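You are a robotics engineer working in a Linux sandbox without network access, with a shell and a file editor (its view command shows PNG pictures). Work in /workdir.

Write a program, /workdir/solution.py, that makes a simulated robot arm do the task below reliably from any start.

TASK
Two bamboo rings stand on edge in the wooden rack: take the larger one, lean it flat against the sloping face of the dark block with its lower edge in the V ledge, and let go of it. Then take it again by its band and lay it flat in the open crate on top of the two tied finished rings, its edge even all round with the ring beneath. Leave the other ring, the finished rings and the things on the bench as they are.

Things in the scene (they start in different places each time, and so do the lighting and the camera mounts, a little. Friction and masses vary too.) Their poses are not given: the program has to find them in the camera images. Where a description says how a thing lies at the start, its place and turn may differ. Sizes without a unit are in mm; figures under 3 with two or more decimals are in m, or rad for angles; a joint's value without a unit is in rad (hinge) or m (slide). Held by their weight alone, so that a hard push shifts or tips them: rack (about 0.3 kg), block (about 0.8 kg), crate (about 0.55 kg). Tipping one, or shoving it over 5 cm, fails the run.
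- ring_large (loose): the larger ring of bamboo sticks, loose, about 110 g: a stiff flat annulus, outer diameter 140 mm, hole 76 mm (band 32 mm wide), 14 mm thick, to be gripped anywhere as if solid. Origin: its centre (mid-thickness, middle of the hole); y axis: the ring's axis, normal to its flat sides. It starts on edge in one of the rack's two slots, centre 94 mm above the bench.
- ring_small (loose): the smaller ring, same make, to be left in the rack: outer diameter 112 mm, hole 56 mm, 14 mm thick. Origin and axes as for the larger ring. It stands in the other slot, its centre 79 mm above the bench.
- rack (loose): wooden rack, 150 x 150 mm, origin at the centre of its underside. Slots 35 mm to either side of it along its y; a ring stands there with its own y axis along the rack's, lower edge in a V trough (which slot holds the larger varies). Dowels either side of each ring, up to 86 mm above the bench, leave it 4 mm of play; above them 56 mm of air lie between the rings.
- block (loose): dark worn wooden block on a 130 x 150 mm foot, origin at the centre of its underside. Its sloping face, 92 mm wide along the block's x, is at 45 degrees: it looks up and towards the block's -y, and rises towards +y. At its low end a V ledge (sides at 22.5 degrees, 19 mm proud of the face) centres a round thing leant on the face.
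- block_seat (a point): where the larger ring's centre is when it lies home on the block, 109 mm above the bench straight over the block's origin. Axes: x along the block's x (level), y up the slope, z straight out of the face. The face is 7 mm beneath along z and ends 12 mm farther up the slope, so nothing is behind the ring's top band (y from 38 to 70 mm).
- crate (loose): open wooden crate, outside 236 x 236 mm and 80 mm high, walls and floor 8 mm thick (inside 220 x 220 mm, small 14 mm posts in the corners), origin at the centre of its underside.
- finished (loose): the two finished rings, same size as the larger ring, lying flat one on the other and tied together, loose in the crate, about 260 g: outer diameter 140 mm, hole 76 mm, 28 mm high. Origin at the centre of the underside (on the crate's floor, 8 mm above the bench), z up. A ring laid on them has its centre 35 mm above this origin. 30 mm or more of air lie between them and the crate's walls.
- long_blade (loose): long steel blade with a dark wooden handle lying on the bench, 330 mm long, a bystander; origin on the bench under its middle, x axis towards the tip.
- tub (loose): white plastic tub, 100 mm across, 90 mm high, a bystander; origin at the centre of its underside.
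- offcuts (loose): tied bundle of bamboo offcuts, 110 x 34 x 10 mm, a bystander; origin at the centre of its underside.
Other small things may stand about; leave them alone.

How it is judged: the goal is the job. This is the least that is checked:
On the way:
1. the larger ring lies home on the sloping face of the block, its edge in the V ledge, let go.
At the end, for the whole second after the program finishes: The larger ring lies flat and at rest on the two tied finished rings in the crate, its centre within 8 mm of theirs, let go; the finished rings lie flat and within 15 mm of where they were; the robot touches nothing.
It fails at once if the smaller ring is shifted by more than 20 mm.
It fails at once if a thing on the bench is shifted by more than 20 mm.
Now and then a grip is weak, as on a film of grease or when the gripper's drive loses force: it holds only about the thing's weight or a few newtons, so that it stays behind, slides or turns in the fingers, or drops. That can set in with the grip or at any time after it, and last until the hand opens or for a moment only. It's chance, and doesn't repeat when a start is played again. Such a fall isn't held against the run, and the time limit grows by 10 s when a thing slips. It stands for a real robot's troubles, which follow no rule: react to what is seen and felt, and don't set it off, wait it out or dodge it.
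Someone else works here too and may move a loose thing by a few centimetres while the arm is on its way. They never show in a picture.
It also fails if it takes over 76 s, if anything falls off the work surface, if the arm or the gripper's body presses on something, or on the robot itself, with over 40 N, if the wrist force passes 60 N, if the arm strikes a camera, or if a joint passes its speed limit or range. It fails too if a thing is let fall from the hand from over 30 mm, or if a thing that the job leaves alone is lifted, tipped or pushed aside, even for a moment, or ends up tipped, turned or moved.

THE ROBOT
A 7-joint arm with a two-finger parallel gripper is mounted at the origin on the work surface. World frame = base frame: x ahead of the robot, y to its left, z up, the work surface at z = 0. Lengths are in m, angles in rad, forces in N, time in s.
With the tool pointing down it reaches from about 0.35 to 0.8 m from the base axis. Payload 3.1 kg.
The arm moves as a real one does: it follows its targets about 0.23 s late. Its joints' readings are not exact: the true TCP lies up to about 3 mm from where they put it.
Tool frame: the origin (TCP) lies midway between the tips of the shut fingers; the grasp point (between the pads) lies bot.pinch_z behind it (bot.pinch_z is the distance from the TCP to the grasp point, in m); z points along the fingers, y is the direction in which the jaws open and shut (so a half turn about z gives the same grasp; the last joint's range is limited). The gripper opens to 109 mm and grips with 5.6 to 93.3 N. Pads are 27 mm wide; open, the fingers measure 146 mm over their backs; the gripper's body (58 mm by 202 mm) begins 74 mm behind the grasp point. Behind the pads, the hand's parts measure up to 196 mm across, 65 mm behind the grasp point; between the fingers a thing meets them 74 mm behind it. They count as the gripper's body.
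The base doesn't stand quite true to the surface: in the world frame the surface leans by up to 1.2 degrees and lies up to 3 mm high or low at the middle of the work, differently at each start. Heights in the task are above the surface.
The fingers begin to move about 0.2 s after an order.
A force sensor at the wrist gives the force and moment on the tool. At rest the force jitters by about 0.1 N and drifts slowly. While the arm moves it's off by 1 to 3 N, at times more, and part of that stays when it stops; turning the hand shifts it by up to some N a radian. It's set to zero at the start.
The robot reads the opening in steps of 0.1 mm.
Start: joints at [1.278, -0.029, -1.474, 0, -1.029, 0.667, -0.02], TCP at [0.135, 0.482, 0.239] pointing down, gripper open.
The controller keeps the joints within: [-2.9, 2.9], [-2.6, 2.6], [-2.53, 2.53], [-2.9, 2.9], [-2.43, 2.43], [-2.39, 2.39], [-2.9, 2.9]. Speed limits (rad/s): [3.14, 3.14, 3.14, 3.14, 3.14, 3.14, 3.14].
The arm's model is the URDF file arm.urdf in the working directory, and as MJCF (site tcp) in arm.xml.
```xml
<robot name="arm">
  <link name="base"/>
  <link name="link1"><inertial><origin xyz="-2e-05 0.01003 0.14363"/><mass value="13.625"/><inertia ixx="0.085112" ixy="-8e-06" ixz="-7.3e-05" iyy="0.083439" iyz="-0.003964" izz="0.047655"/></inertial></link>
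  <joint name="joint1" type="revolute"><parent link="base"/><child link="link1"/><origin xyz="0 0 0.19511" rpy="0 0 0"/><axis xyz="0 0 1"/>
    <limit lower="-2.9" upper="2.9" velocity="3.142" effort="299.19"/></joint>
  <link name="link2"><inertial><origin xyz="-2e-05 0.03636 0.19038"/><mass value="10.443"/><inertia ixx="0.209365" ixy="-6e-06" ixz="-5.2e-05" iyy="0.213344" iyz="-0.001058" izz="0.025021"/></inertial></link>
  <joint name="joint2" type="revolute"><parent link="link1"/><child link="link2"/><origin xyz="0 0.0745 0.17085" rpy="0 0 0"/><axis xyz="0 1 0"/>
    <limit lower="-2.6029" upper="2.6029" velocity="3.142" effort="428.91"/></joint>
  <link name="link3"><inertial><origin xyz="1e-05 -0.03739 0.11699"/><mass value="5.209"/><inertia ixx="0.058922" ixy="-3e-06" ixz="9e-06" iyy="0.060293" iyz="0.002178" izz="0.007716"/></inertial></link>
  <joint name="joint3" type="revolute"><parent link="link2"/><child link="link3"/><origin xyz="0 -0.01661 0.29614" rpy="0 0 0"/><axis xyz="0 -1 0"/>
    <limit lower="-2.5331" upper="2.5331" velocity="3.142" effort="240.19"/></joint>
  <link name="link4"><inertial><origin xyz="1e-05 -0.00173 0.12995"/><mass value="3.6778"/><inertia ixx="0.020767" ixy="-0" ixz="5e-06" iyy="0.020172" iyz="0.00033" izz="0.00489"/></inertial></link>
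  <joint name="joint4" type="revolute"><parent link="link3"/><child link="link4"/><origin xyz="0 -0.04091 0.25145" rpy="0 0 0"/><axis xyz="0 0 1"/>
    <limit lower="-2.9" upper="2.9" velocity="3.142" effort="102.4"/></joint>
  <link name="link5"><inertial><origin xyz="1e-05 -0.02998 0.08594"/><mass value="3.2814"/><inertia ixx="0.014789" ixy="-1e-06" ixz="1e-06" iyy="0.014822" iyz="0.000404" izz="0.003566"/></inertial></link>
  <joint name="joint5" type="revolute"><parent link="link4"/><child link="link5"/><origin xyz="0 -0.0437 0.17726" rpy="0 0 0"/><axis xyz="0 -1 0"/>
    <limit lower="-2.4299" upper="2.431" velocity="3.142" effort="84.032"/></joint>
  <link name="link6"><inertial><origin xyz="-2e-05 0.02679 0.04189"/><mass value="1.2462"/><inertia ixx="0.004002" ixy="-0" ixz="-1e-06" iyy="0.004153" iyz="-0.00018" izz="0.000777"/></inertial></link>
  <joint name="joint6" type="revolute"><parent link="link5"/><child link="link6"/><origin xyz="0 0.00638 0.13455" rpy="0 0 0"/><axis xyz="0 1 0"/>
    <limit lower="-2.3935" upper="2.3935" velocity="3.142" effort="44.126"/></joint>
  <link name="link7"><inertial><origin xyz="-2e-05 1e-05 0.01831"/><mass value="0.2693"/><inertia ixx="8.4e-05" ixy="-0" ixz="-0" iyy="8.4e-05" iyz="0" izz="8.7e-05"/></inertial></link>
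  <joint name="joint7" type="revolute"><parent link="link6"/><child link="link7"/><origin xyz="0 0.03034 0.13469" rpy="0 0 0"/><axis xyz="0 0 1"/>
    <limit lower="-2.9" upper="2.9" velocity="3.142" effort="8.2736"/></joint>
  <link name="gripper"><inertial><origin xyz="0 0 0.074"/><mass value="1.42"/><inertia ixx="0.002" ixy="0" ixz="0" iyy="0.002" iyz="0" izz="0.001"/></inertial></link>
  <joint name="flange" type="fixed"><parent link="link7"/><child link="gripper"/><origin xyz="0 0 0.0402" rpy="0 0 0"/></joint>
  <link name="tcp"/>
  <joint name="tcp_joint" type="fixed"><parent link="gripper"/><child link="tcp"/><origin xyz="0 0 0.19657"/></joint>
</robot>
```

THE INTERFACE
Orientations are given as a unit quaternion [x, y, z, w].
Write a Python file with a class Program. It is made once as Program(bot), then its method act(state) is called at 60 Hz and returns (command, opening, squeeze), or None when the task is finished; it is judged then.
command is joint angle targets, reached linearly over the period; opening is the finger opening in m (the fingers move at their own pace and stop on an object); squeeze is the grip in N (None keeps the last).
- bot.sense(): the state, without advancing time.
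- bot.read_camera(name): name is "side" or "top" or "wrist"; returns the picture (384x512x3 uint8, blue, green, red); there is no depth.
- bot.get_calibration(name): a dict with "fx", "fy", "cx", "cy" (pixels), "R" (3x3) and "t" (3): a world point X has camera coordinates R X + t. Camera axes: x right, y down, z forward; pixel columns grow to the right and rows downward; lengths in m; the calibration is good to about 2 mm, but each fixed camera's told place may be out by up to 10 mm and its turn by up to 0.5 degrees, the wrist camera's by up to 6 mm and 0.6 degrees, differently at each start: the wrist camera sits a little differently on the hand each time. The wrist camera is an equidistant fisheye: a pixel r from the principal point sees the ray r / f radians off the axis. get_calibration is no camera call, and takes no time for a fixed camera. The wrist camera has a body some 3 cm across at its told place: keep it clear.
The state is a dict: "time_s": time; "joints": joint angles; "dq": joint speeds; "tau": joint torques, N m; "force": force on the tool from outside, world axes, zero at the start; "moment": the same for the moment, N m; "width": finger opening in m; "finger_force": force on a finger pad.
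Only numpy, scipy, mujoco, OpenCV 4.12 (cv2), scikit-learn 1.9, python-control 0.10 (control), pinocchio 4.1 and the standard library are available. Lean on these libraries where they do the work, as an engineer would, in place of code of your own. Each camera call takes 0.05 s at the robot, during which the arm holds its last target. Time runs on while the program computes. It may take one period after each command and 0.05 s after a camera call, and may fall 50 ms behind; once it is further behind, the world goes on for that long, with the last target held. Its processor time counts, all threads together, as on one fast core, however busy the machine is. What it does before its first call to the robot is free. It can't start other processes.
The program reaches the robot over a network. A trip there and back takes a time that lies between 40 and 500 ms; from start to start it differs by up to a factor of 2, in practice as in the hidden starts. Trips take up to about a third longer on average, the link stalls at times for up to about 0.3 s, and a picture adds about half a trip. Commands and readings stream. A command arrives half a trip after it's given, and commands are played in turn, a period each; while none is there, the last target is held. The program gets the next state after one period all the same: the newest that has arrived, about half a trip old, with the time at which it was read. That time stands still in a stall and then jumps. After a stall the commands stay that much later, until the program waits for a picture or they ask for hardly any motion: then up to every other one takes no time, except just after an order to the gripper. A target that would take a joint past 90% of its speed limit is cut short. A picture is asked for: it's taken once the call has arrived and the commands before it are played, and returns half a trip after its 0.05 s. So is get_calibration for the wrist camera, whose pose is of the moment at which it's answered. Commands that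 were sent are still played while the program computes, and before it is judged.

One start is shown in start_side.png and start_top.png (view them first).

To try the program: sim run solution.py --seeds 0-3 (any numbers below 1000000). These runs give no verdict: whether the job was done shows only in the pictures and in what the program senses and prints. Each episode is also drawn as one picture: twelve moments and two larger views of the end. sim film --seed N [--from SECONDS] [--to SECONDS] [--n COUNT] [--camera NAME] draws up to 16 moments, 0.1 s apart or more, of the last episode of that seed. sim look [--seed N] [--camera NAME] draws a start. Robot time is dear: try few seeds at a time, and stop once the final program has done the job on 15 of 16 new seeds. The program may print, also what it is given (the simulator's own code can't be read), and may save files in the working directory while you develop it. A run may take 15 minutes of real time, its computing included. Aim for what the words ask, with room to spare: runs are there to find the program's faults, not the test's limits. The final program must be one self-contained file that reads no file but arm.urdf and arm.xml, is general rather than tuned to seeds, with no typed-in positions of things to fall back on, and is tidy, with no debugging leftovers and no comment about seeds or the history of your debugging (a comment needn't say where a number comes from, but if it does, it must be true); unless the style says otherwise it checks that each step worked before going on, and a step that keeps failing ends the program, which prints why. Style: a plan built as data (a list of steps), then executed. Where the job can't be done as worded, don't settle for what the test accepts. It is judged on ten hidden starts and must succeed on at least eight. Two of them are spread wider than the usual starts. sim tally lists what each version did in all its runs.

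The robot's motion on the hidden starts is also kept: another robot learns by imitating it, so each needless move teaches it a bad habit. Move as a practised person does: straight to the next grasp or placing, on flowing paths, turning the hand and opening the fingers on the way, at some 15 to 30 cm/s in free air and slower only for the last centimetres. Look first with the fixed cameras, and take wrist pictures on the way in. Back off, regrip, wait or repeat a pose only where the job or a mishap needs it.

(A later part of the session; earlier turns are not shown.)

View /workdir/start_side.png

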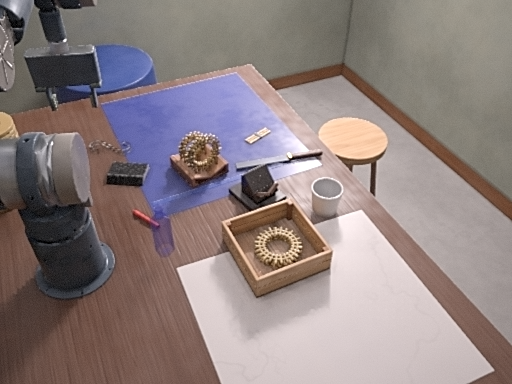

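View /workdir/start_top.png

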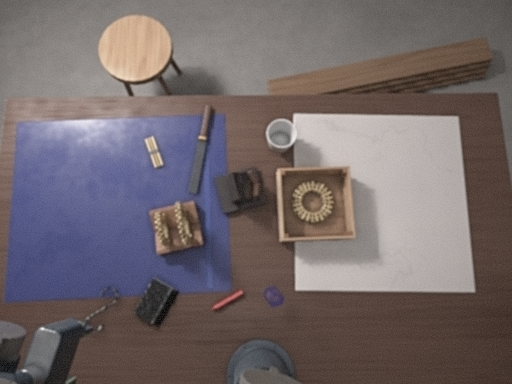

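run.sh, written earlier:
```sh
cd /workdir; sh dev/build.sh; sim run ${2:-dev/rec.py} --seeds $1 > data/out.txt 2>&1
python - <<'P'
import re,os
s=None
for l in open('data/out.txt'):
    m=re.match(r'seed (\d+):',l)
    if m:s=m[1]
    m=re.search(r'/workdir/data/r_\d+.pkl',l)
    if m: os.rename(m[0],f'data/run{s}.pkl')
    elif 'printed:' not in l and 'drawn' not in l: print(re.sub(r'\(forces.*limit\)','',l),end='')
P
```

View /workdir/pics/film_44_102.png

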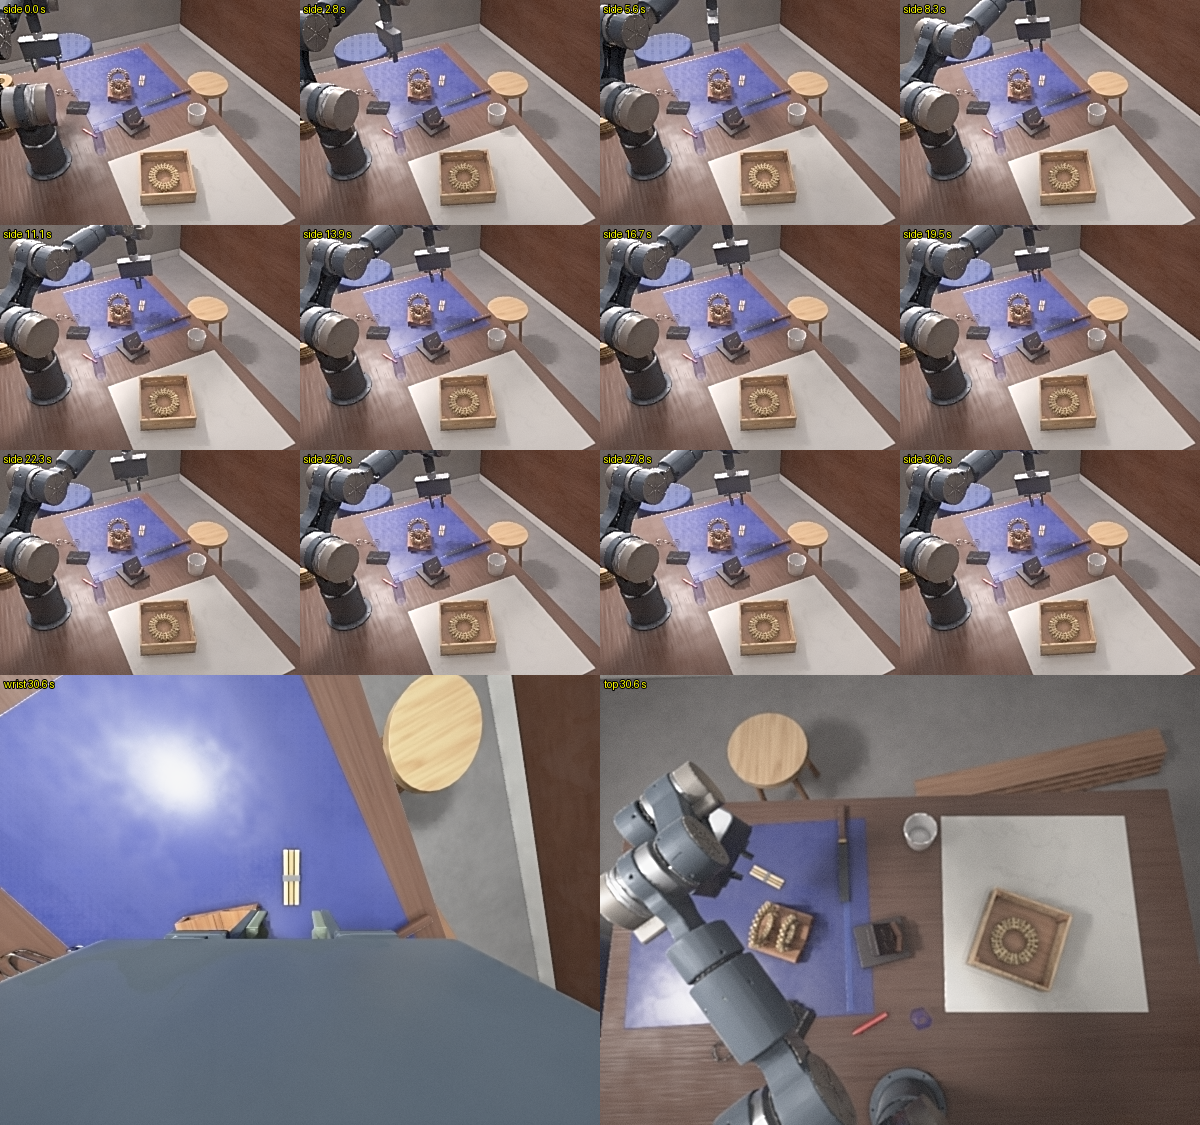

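```bash
cd /workdir; sh dev/run.sh 102; python dev/show.py 102 | head -30; cat dev/show.py dev/tools.py
```

View /workdir/pics/m0.png

```text
seed 102: ran (30.77 s, 1.9 s of it while the program computed)
  peaks : {'wrist_N': 2.3, 'joint_speed': 0.43}
    3.9 s, go to the ring: the ring is not where it was expected.
    11.7 s, take it: the fingers shut to 0 mm, which is not the ring.
    15.9 s, take it: the fingers shut to 0 mm, which is not the ring.
    20.4 s, take it: the fingers shut to 0 mm, which is not the ring.
    24.8 s, take it: the fingers shut to 0 mm, which is not the ring.
    29.3 s, take it: the fingers shut to 0 mm, which is not the ring.
    Giving up: 'take it' has failed 5 times.
1 run
[(0.0, 'look over the bench'), (0.5, 'go to the ring'), (3.9, 'go to the ring'), (8.8, 'take it'), (11.7, 'go to the ring'), (13.1, 'take it'), (15.9, 'go to the ring'), (17.4, 'take it'), (20.4, 'go to the ring'), (21.9, 'take it'), (24.8, 'go to the ring'), (26.3, 'take it')]
3 3.9 ['RACK', 'LARGE', 'SMALL'] [0.5184 0.3719 0.0001 2.8048] [0.5102 0.3651 0.0082 2.7943] 0.41
3 3.9 ['RACK', 'LARGE', 'SMALL'] [0.5184 0.3719 0.0001 5.9464] [0.5105 0.367  0.0075 5.9381] 0.31
3 3.9 ['LARGE', 'LARGE_HOOPS'] [0. 0. 0. 0. 0.] [-0.0012 -0.0001 -0.0016 -0.0055 -0.0087] 0.18
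6 8.8 ['LARGE', 'LARGE_HOOPS'] [0. 0. 0. 0. 0.] [-0.047  -0.0039  0.0087 -0.0147 -0.0373] 0.33
7 13.1 ['LARGE', 'LARGE_HOOPS'] [0. 0. 0. 0. 0.] [-0.004   0.0324  0.0001 -0.0045 -0.0081] 0.29
8 17.4 ['LARGE', 'LARGE_HOOPS'] [0. 0. 0. 0. 0.] [-0.0017  0.0103 -0.0005 -0.0009 -0.0033] 0.26
9 21.9 ['LARGE', 'LARGE_HOOPS'] [0. 0. 0. 0. 0.] [-0.0008  0.0103 -0.0001 -0.0001 -0.0023] 0.26
10 26.3 ['LARGE', 'LARGE_HOOPS'] [0. 0. 0. 0. 0.] [-0.     -0.0156 -0.0005 -0.0051 -0.0011] 0.27
from tools import *
import full as solution,matplotlib.pyplot as plt
def mkview(v):
    return View(v['pic'],v['lens'],v['camera'],v['fish'],[(hand_shape(v['state']['width']),FK(v['state']['joints']))] if v['mount'] is not None and v['fish'] else [])
sys.modules['program']=solution
def load(s): return pickle.load(open(f'data/run{s}.pkl','rb'))
if __name__=='__main__':
  s=sys.argv[1];R=load(s);print([(round(t,1),n) for t,n in R['ev']]);t=[]
  for i,v in enumerate(R['views']):
    if i<3:continue
    V=mkview(v);last={}
    F=[f for f in R['fits'] if f[0]==i]
    for _,th,x0,x,sc in F:
        if len(F)<8:print(i,round(v['state']['time_s'],1),[n for n,_ in th],x0,x,round(sc,2))
        last.update(dict(th))
    th=[(getattr(solution,n),T) for n,T in last.items() if n]
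    t.append((draw(V,v['pic'],th,S=2)[0] if th else cv2.resize(v['pic'],None,fx=2,fy=2))[60:580,140:860])
  cv2.imwrite('pics/m0.png',tile(t[:12],3))
  log=R['log'];T=np.array([l[0]['time_s'] for l in log]);P=np.array([FK(l[0]['joints'])[:3,3] for l in log])
  f,a=plt.subplots(5,figsize=(18,12),sharex=True)
  a[0].plot(T,P);a[0].plot(T,[l[2][:3,3] for l in log],':');a[1].plot(T[3:],np.linalg.norm(P[3:]-P[:-3],axis=1)/(T[3:]-T[:-3]+1e-6));a[1].set_ylim(0,.4)
  a[2].plot(T,[l[0]['force'] for l in log]);a[3].plot(T,[l[0]['moment'] for l in log]);a[4].plot(T,[(l[0]['width'],l[1][1],l[0]['finger_force']/1000) for l in log])
  for x in a:x.grid()
  plt.tight_layout();plt.savefig('pics/m1.png')
import os;os.environ['OMP_NUM_THREADS']='1';os.environ['OPENBLAS_NUM_THREADS']='1'
import sys,pickle,time;sys.path.insert(0,'/workdir')
from full import *
np.set_printoptions(precision=4,suppress=True,linewidth=200)
def draw(view,img,things,others=(),S=4,col=(0,255,0),o=None):
    L=Outlines([view],lambda x:things,np.zeros(1),others,3)
    if o is None:o=cv2.resize(img,None,fx=S,fy=S,interpolation=cv2.INTER_CUBIC)
    P=np.concatenate([m[1] for m in L.marks]) if L.marks else np.zeros((1,2))
    for p in P: cv2.circle(o,tuple(np.rint((p+.5)*S-.5).astype(int)),1 if S>2 else 0,col,-1)
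    return o,P.mean(0)
def crop(o,c,S=4,h=80):
    o=cv2.copyMakeBorder(o,h*S,h*S,h*S,h*S,cv2.BORDER_CONSTANT);x,y=(np.clip(c,0,[511,383])*S).astype(int);return o[y:y+2*h*S,x:x+2*h*S]
def tile(t,n):
    t=list(t)+[t[0]*0]*(-len(t)%n);return np.vstack([np.hstack(t[i:i+n]) for i in range(0,len(t),n)])
def cam(c):
    T=np.eye(4);T[:3,:3]=c['R'];T[:3,3]=c['t'];return inv(T)
from kin import fk
def FK(q):
    p,R=fk(q);T=np.eye(4);T[:3,:3]=R;T[:3,3]=p;return T
```

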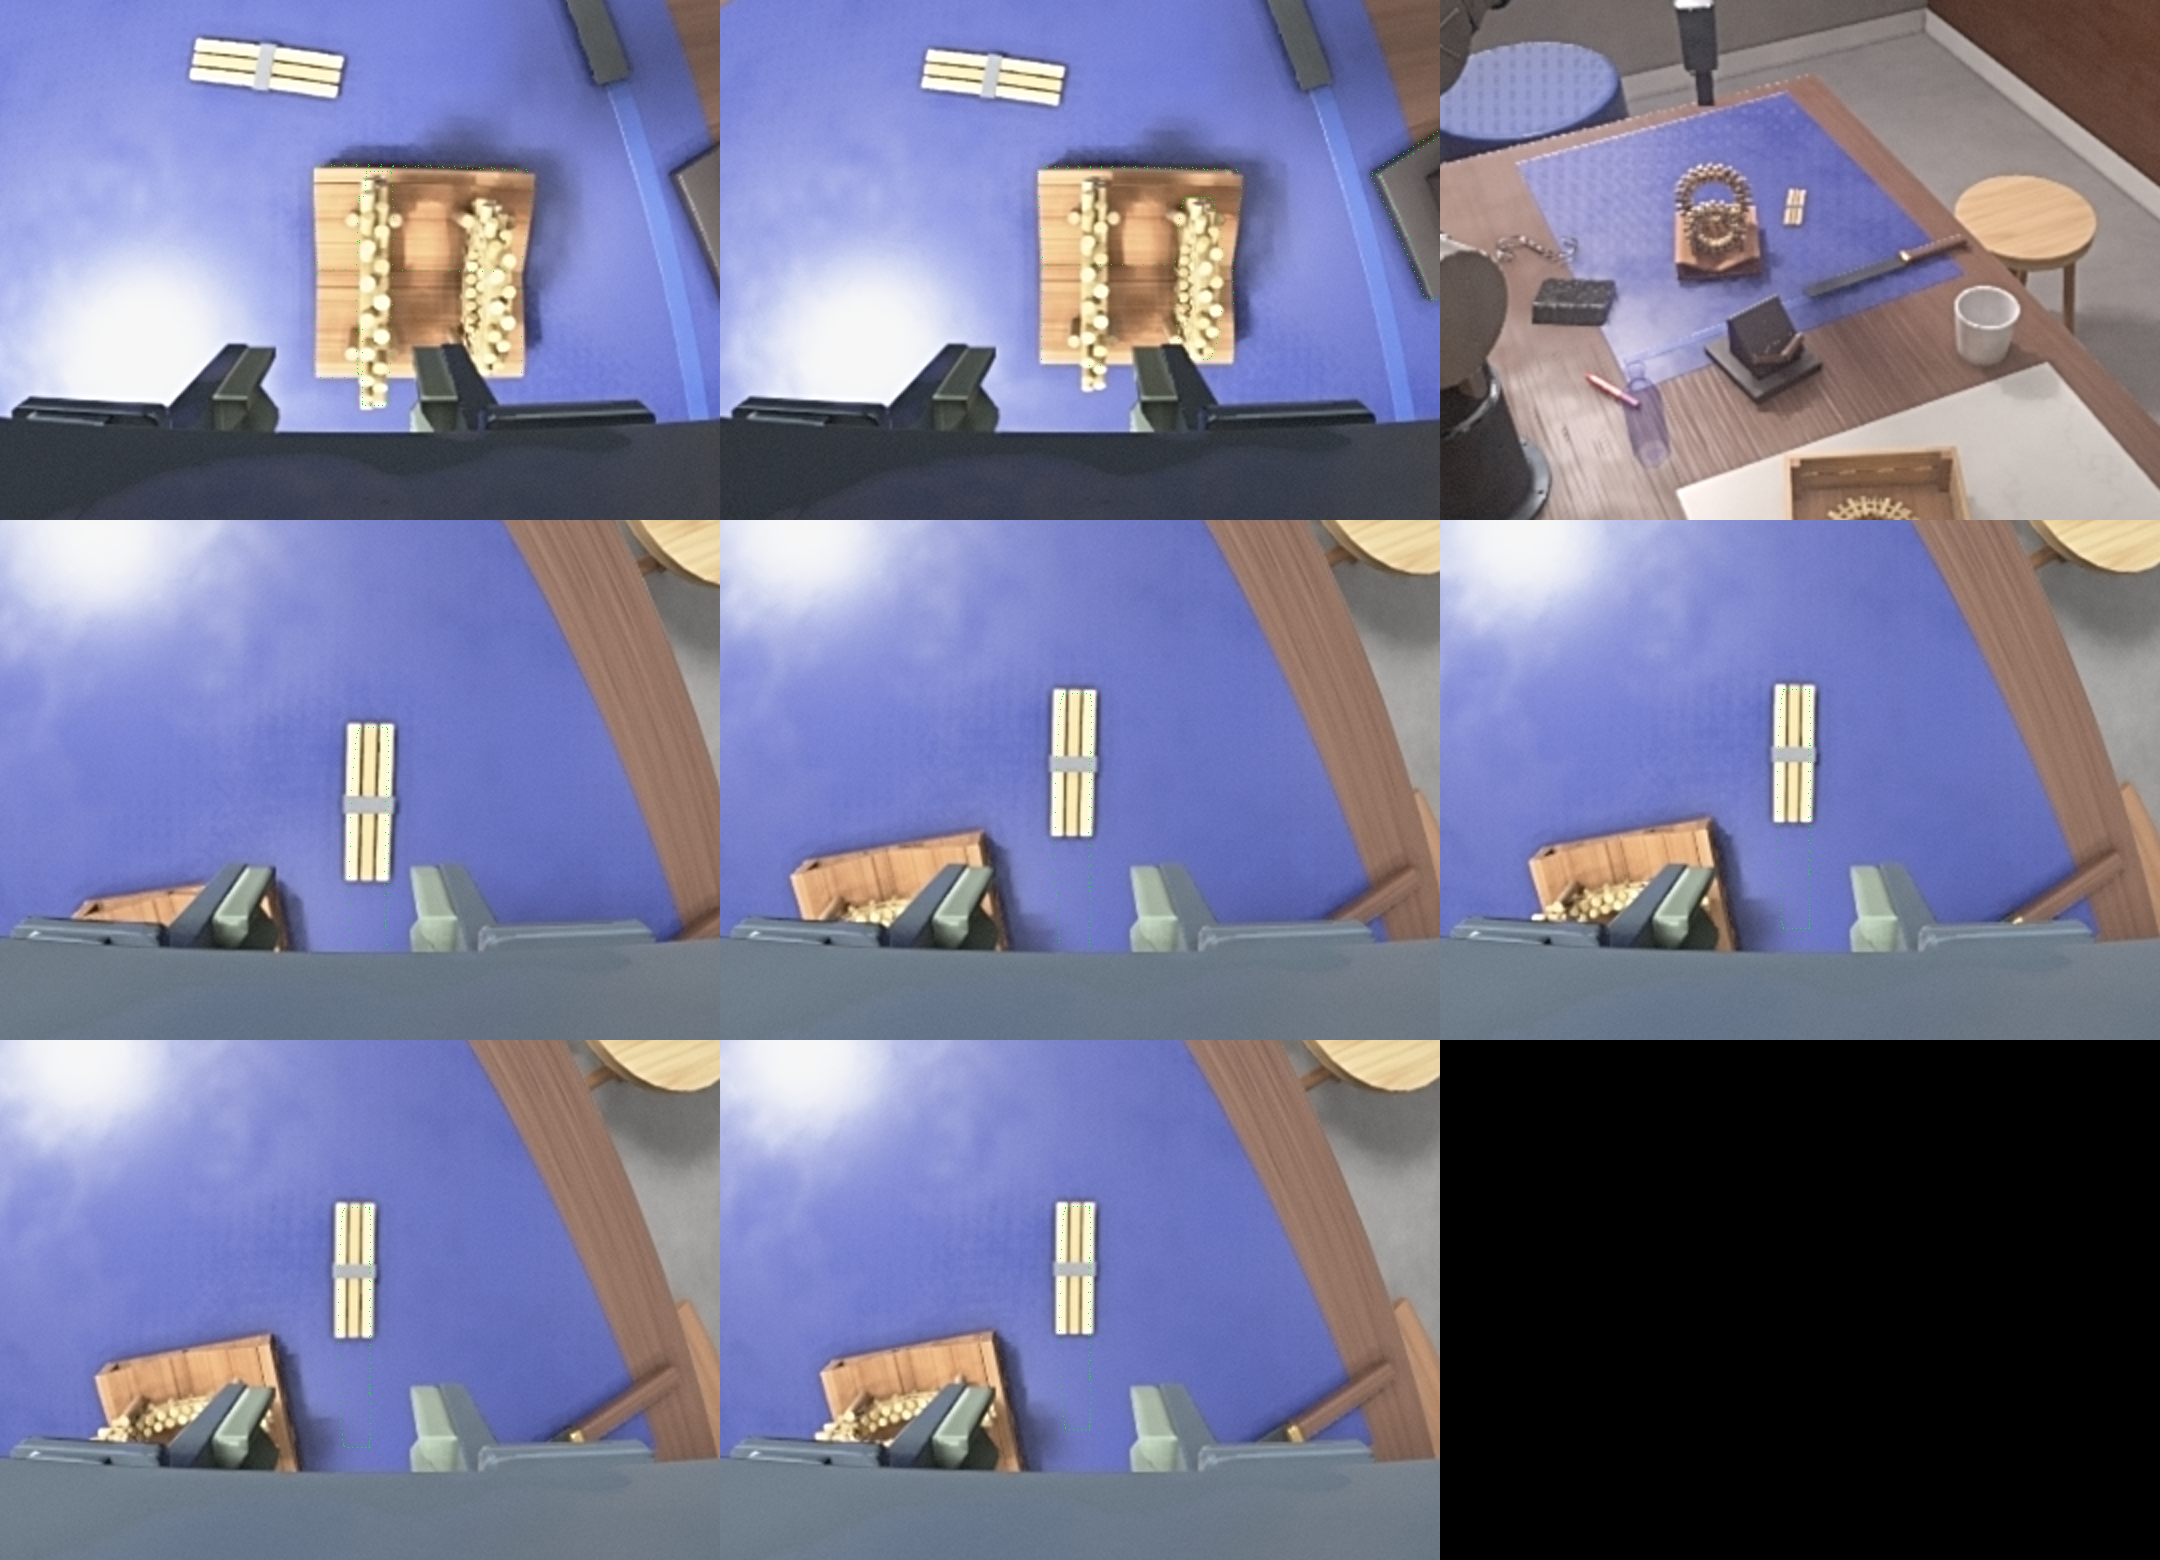

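```bash
cd /workdir; cat dev/t2.py; cat > dev/t5.py <<'E'
from show import *
import glob
t=[]
for s in [102,*range(0,16)]:
    R=load(s);v=R['views'][3];V=mkview(v);J=Job(None);vars(J).update(v['job'])
    T,sc=J.see_in_rack(V)
    ab=[refit_ring([V],standing(J.rack)@pose((0,d,0))@LARGE_SLOT,(0.002, 0.001, 0.003, 0.02, 0.03),J.things())[1] for d in (.03,-.025)]
    print(s,round(sc,2),np.round(ab,2),((inv(standing(J.rack)@LARGE_SLOT)@T)[:3,3]*1e3).round(1))
    if len(t)<12:
        c=V.cues['bamboo'];c=cv2.cvtColor(((c+.02)/.16*255).astype(np.uint8),cv2.COLOR_GRAY2BGR)
        t+=[cv2.resize(x[90:250,190:350],None,fx=2.5,fy=2.5) for x in (v['pic'],c)]
cv2.imwrite('pics/m0.png',tile(t,4))
E
python dev/t5.py
```

View /workdir/pics/m0.png

```text
from show import *
import glob
t=[]
class FR: pass
for f in sys.argv[1:]:
    R=load(f);Vs=R['views']
    for i in range(3,len(Vs)-1):
        if Vs[i]['fish'] and not Vs[i+1]['fish']:
            w,sd=mkview(Vs[i]),mkview(Vs[i+1]);J=Job(None);vars(J).update(Vs[i]['job']);t0=time.time()
            J.restock(w,sd);found=hunt_ring([w,sd],J.things(),[standing(J.rack)@LARGE_SLOT,J.seat(),pose(J.stack_top())]);r=J.tell_from_finished(found)
            print(f,i,round(time.time()-t0,2),None if r is None else (r[:3,3],r[:3,2]),[(round(s,2),(T[:3,3]*1e3).round().astype(int).tolist()) for T,s in found[:5]])
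            for V,im in((w,Vs[i]['pic']),(sd,Vs[i+1]['pic'])):
                t.append(crop(*draw(V,im,ring_model(r),S=2,col=(0,0,255)),2,80) if r is not None else cv2.resize(im,(320,320)))
cv2.imwrite('pics/m0.png',tile(t,6))
102 0.18 [0.05 0.18] [-1.2 -0.1 -1.6]
0 0.36 [0.01 0.  ] [ 0.7 -0.1  0.9]
1 0.35 [ 0. -0.] [-0.6 -0.1 -0.5]
2 0.31 [0.02 0.02] [-0.5 -0.  -2.5]
3 0.3 [0. 0.] [-0.3 -0.2  0.2]
4 0.39 [-0. -0.] [ 0.  -0.1 -0.8]
5 0.37 [0.01 0.01] [-0.6 -0.1 -1.6]
6 0.19 [0.03 0.04] [ 0.  -0.  -1.2]
7 0.39 [0.01 0.  ] [ 0.4 -0.1  0.2]
8 0.33 [0.01 0.01] [ 0.5 -0.2 -1. ]
9 0.39 [ 0. -0.] [ 0.5 -0.1 -0.2]
10 0.37 [0.01 0.  ] [ 1.  -0.1 -0.1]
11 0.32 [0.02 0.05] [ 0.4 -0.2 -1.4]
12 0.39 [0.01 0.  ] [ 0.  -0.1 -0.2]
13 0.38 [-0. -0.] [-0.4 -0.1  0.9]
14 0.4 [-0. -0.] [-0.2 -0.1 -0.9]
15 0.37 [-0. -0.] [ 0.  -0.1  0.5]
```

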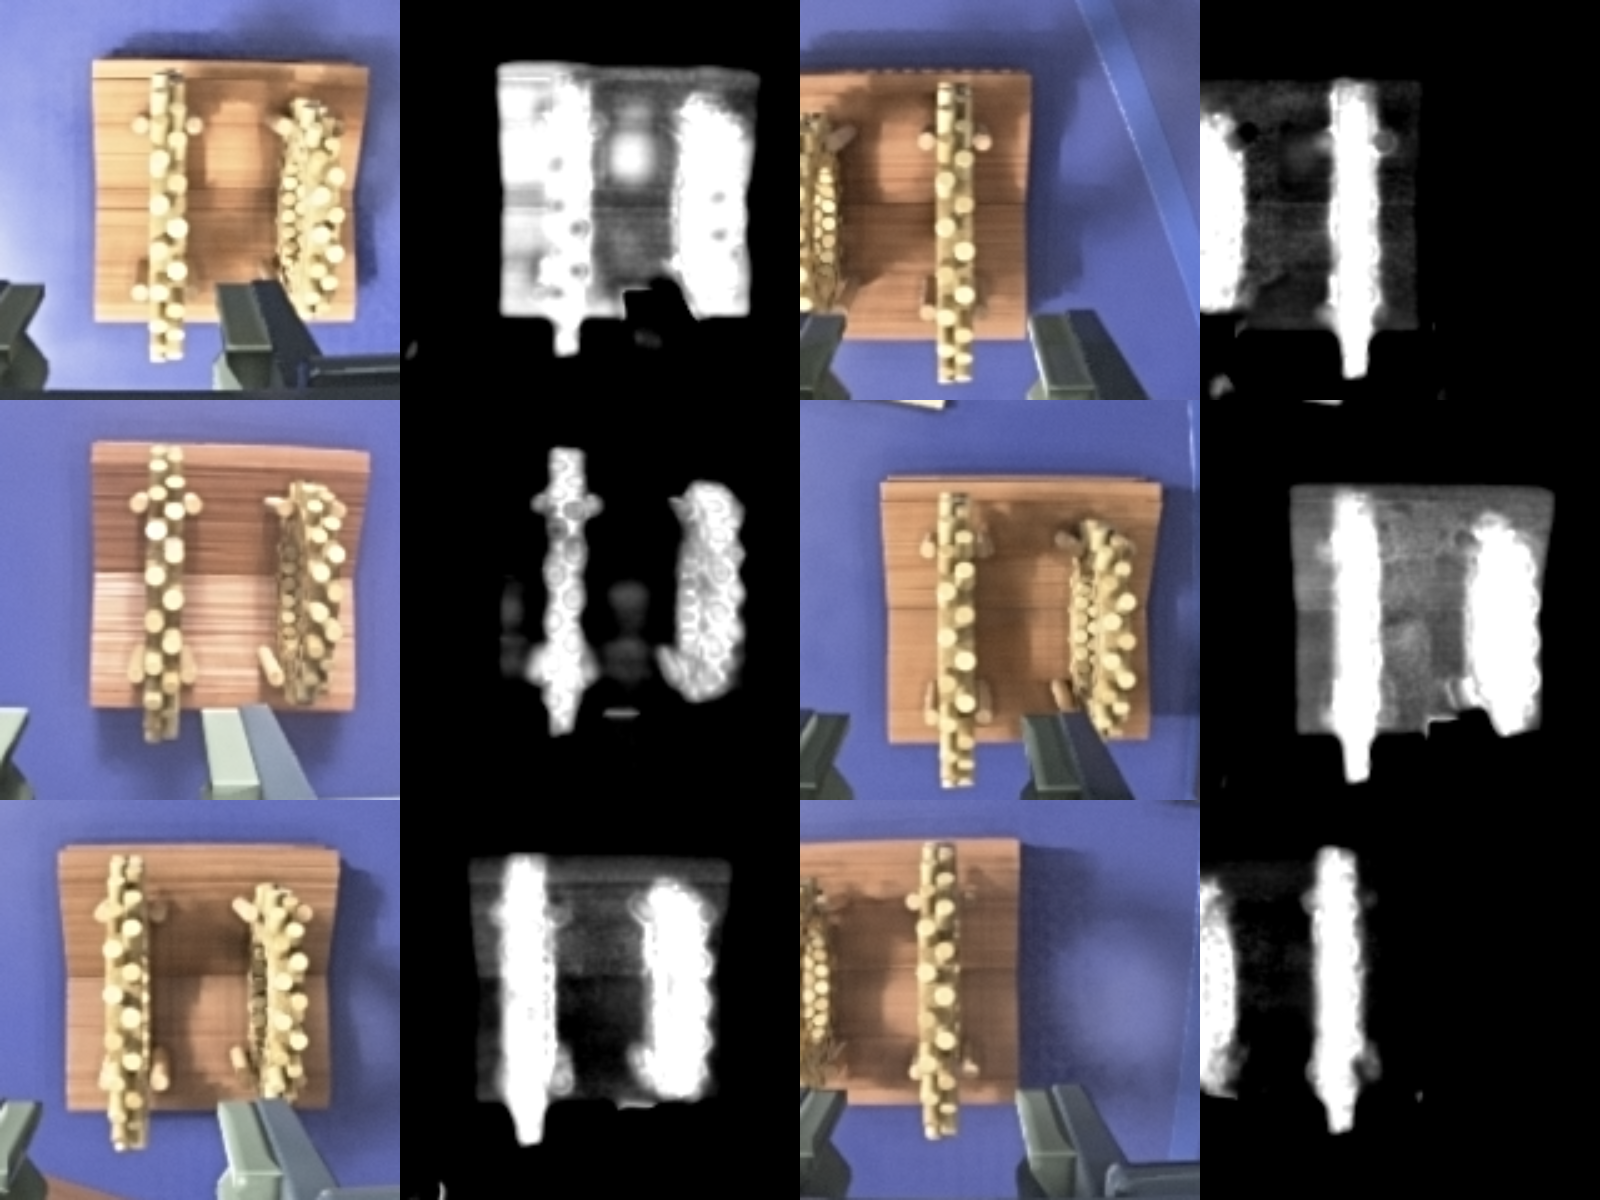

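```bash
cd /workdir; cat > dev/t6.py <<'E'
from show import *
def cue(pic,k0,k1,r0=170,r1=240):
    P=cv2.GaussianBlur(pic.astype(np.float32),(0,0),.7);b,g,r=cv2.split(np.log(P+12));red,warm=r-g,g-b
    k=k0+(k1-k0)*np.clip((P[...,2]-r0)/(r1-r0),0,1)
    return np.clip(warm-k*red+np.minimum(3*red,0),-.02,.14).astype(np.float32)
var=[(.9,.9),(1.2,1.2),(.9,1.4),(.9,1.8),(1.,1.6),(.9,2.2),(1.1,1.8)]
res={}
t=[]
for s in [102,*range(0,16)]:
    R=load(s)
    for i,v in enumerate(R['views']):
        if i<3 or not v['fish']:continue
        F=[f for f in R['fits'] if f[0]==i]
        if len(F)>9:continue
        V=mkview(v);J=Job(None);vars(J).update(v['job'])
        names=[[n for n,_ in f[1]] for f in F]
        kind='rack' if any('RACK' in n for n in names) else 'seat' if ['BLOCK','LARGE','LARGE_HOOPS'] in names else 'held' if v['held'] is not None and ['BLOCK'] in names else 'lay' if v['held'] is not None else 'end'
        for f in F:
            if f[1][0][0] in('LARGE','FINISHED') and f[4]>(.15 if f[1][0][0]=='LARGE' else .35) and not(s==102 and i>3):
                T=f[1][0][1];sh=getattr(solution,f[1][0][0]);row=[]
                oth=[(getattr(solution,n),X) for g in F[:3] if g is not f and kind!='rack' for n,X in g[1] if n in('LARGE','BLOCK') and n!=f[1][0][0]][:1]
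                for k in var:
                    V.cues['bamboo']=cue(v['pic'],*k)
                    x,sc=fit([V],lambda x:[(sh,nudge(T,x))],np.zeros(5),(.002,.002,.002,.01,.01),oth);row.append((sc,np.linalg.norm(x[:3])*1e3))
                res.setdefault(kind+f[1][0][0],[]).append(row)
                if kind=='rack' and i==3 and s in(102,6,1,3):
                    t+=[cv2.resize(x[90:250,190:350],None,fx=2,fy=2) for x in [v['pic']]+[cv2.cvtColor(((cue(v['pic'],*k)+.02)/.16*255).astype(np.uint8),cv2.COLOR_GRAY2BGR) for k in (var[0],var[3],var[5],var[6])]]
np.set_printoptions(precision=2)
for k,r in res.items():
    r=np.array(r);print(k,len(r),'min',r[...,0].min(0),'mean',r[...,0].mean(0),'shift',r[...,1].mean(0))
cv2.imwrite('pics/m0.png',tile(t,5))
E
python dev/t6.py
```

View /workdir/pics/m0.png

```text
rackLARGE 29 min [0.04 0.13 0.02 0.01 0.05 0.   0.07] mean [0.31 0.35 0.29 0.27 0.3  0.26 0.3 ] shift [0.65 0.87 0.94 1.41 1.07 1.72 1.11]
heldLARGE 18 min [0.22 0.18 0.22 0.22 0.21 0.21 0.19] mean [0.33 0.33 0.34 0.34 0.34 0.32 0.32] shift [0.41 0.7  0.48 0.61 0.54 0.76 0.66]
endLARGE 30 min [0.1  0.18 0.07 0.05 0.12 0.04 0.15] mean [0.27 0.32 0.25 0.23 0.26 0.21 0.27] shift [1.01 0.83 1.14 1.25 1.12 1.34 1.03]
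layLARGE 16 min [0.07 0.12 0.06 0.06 0.08 0.06 0.1 ] mean [0.12 0.16 0.12 0.12 0.14 0.11 0.15] shift [0.43 0.35 0.48 0.56 0.47 0.67 0.46]
seatLARGE 17 min [0.23 0.18 0.2  0.19 0.19 0.17 0.18] mean [0.28 0.24 0.27 0.27 0.26 0.26 0.24] shift [0.7  0.85 0.72 0.74 0.74 0.76 0.79]
layFINISHED 15 min [0.16 0.25 0.15 0.13 0.18 0.12 0.21] mean [0.25 0.34 0.23 0.22 0.27 0.2  0.29] shift [0.85 0.54 0.88 0.91 0.77 0.95 0.64]
```

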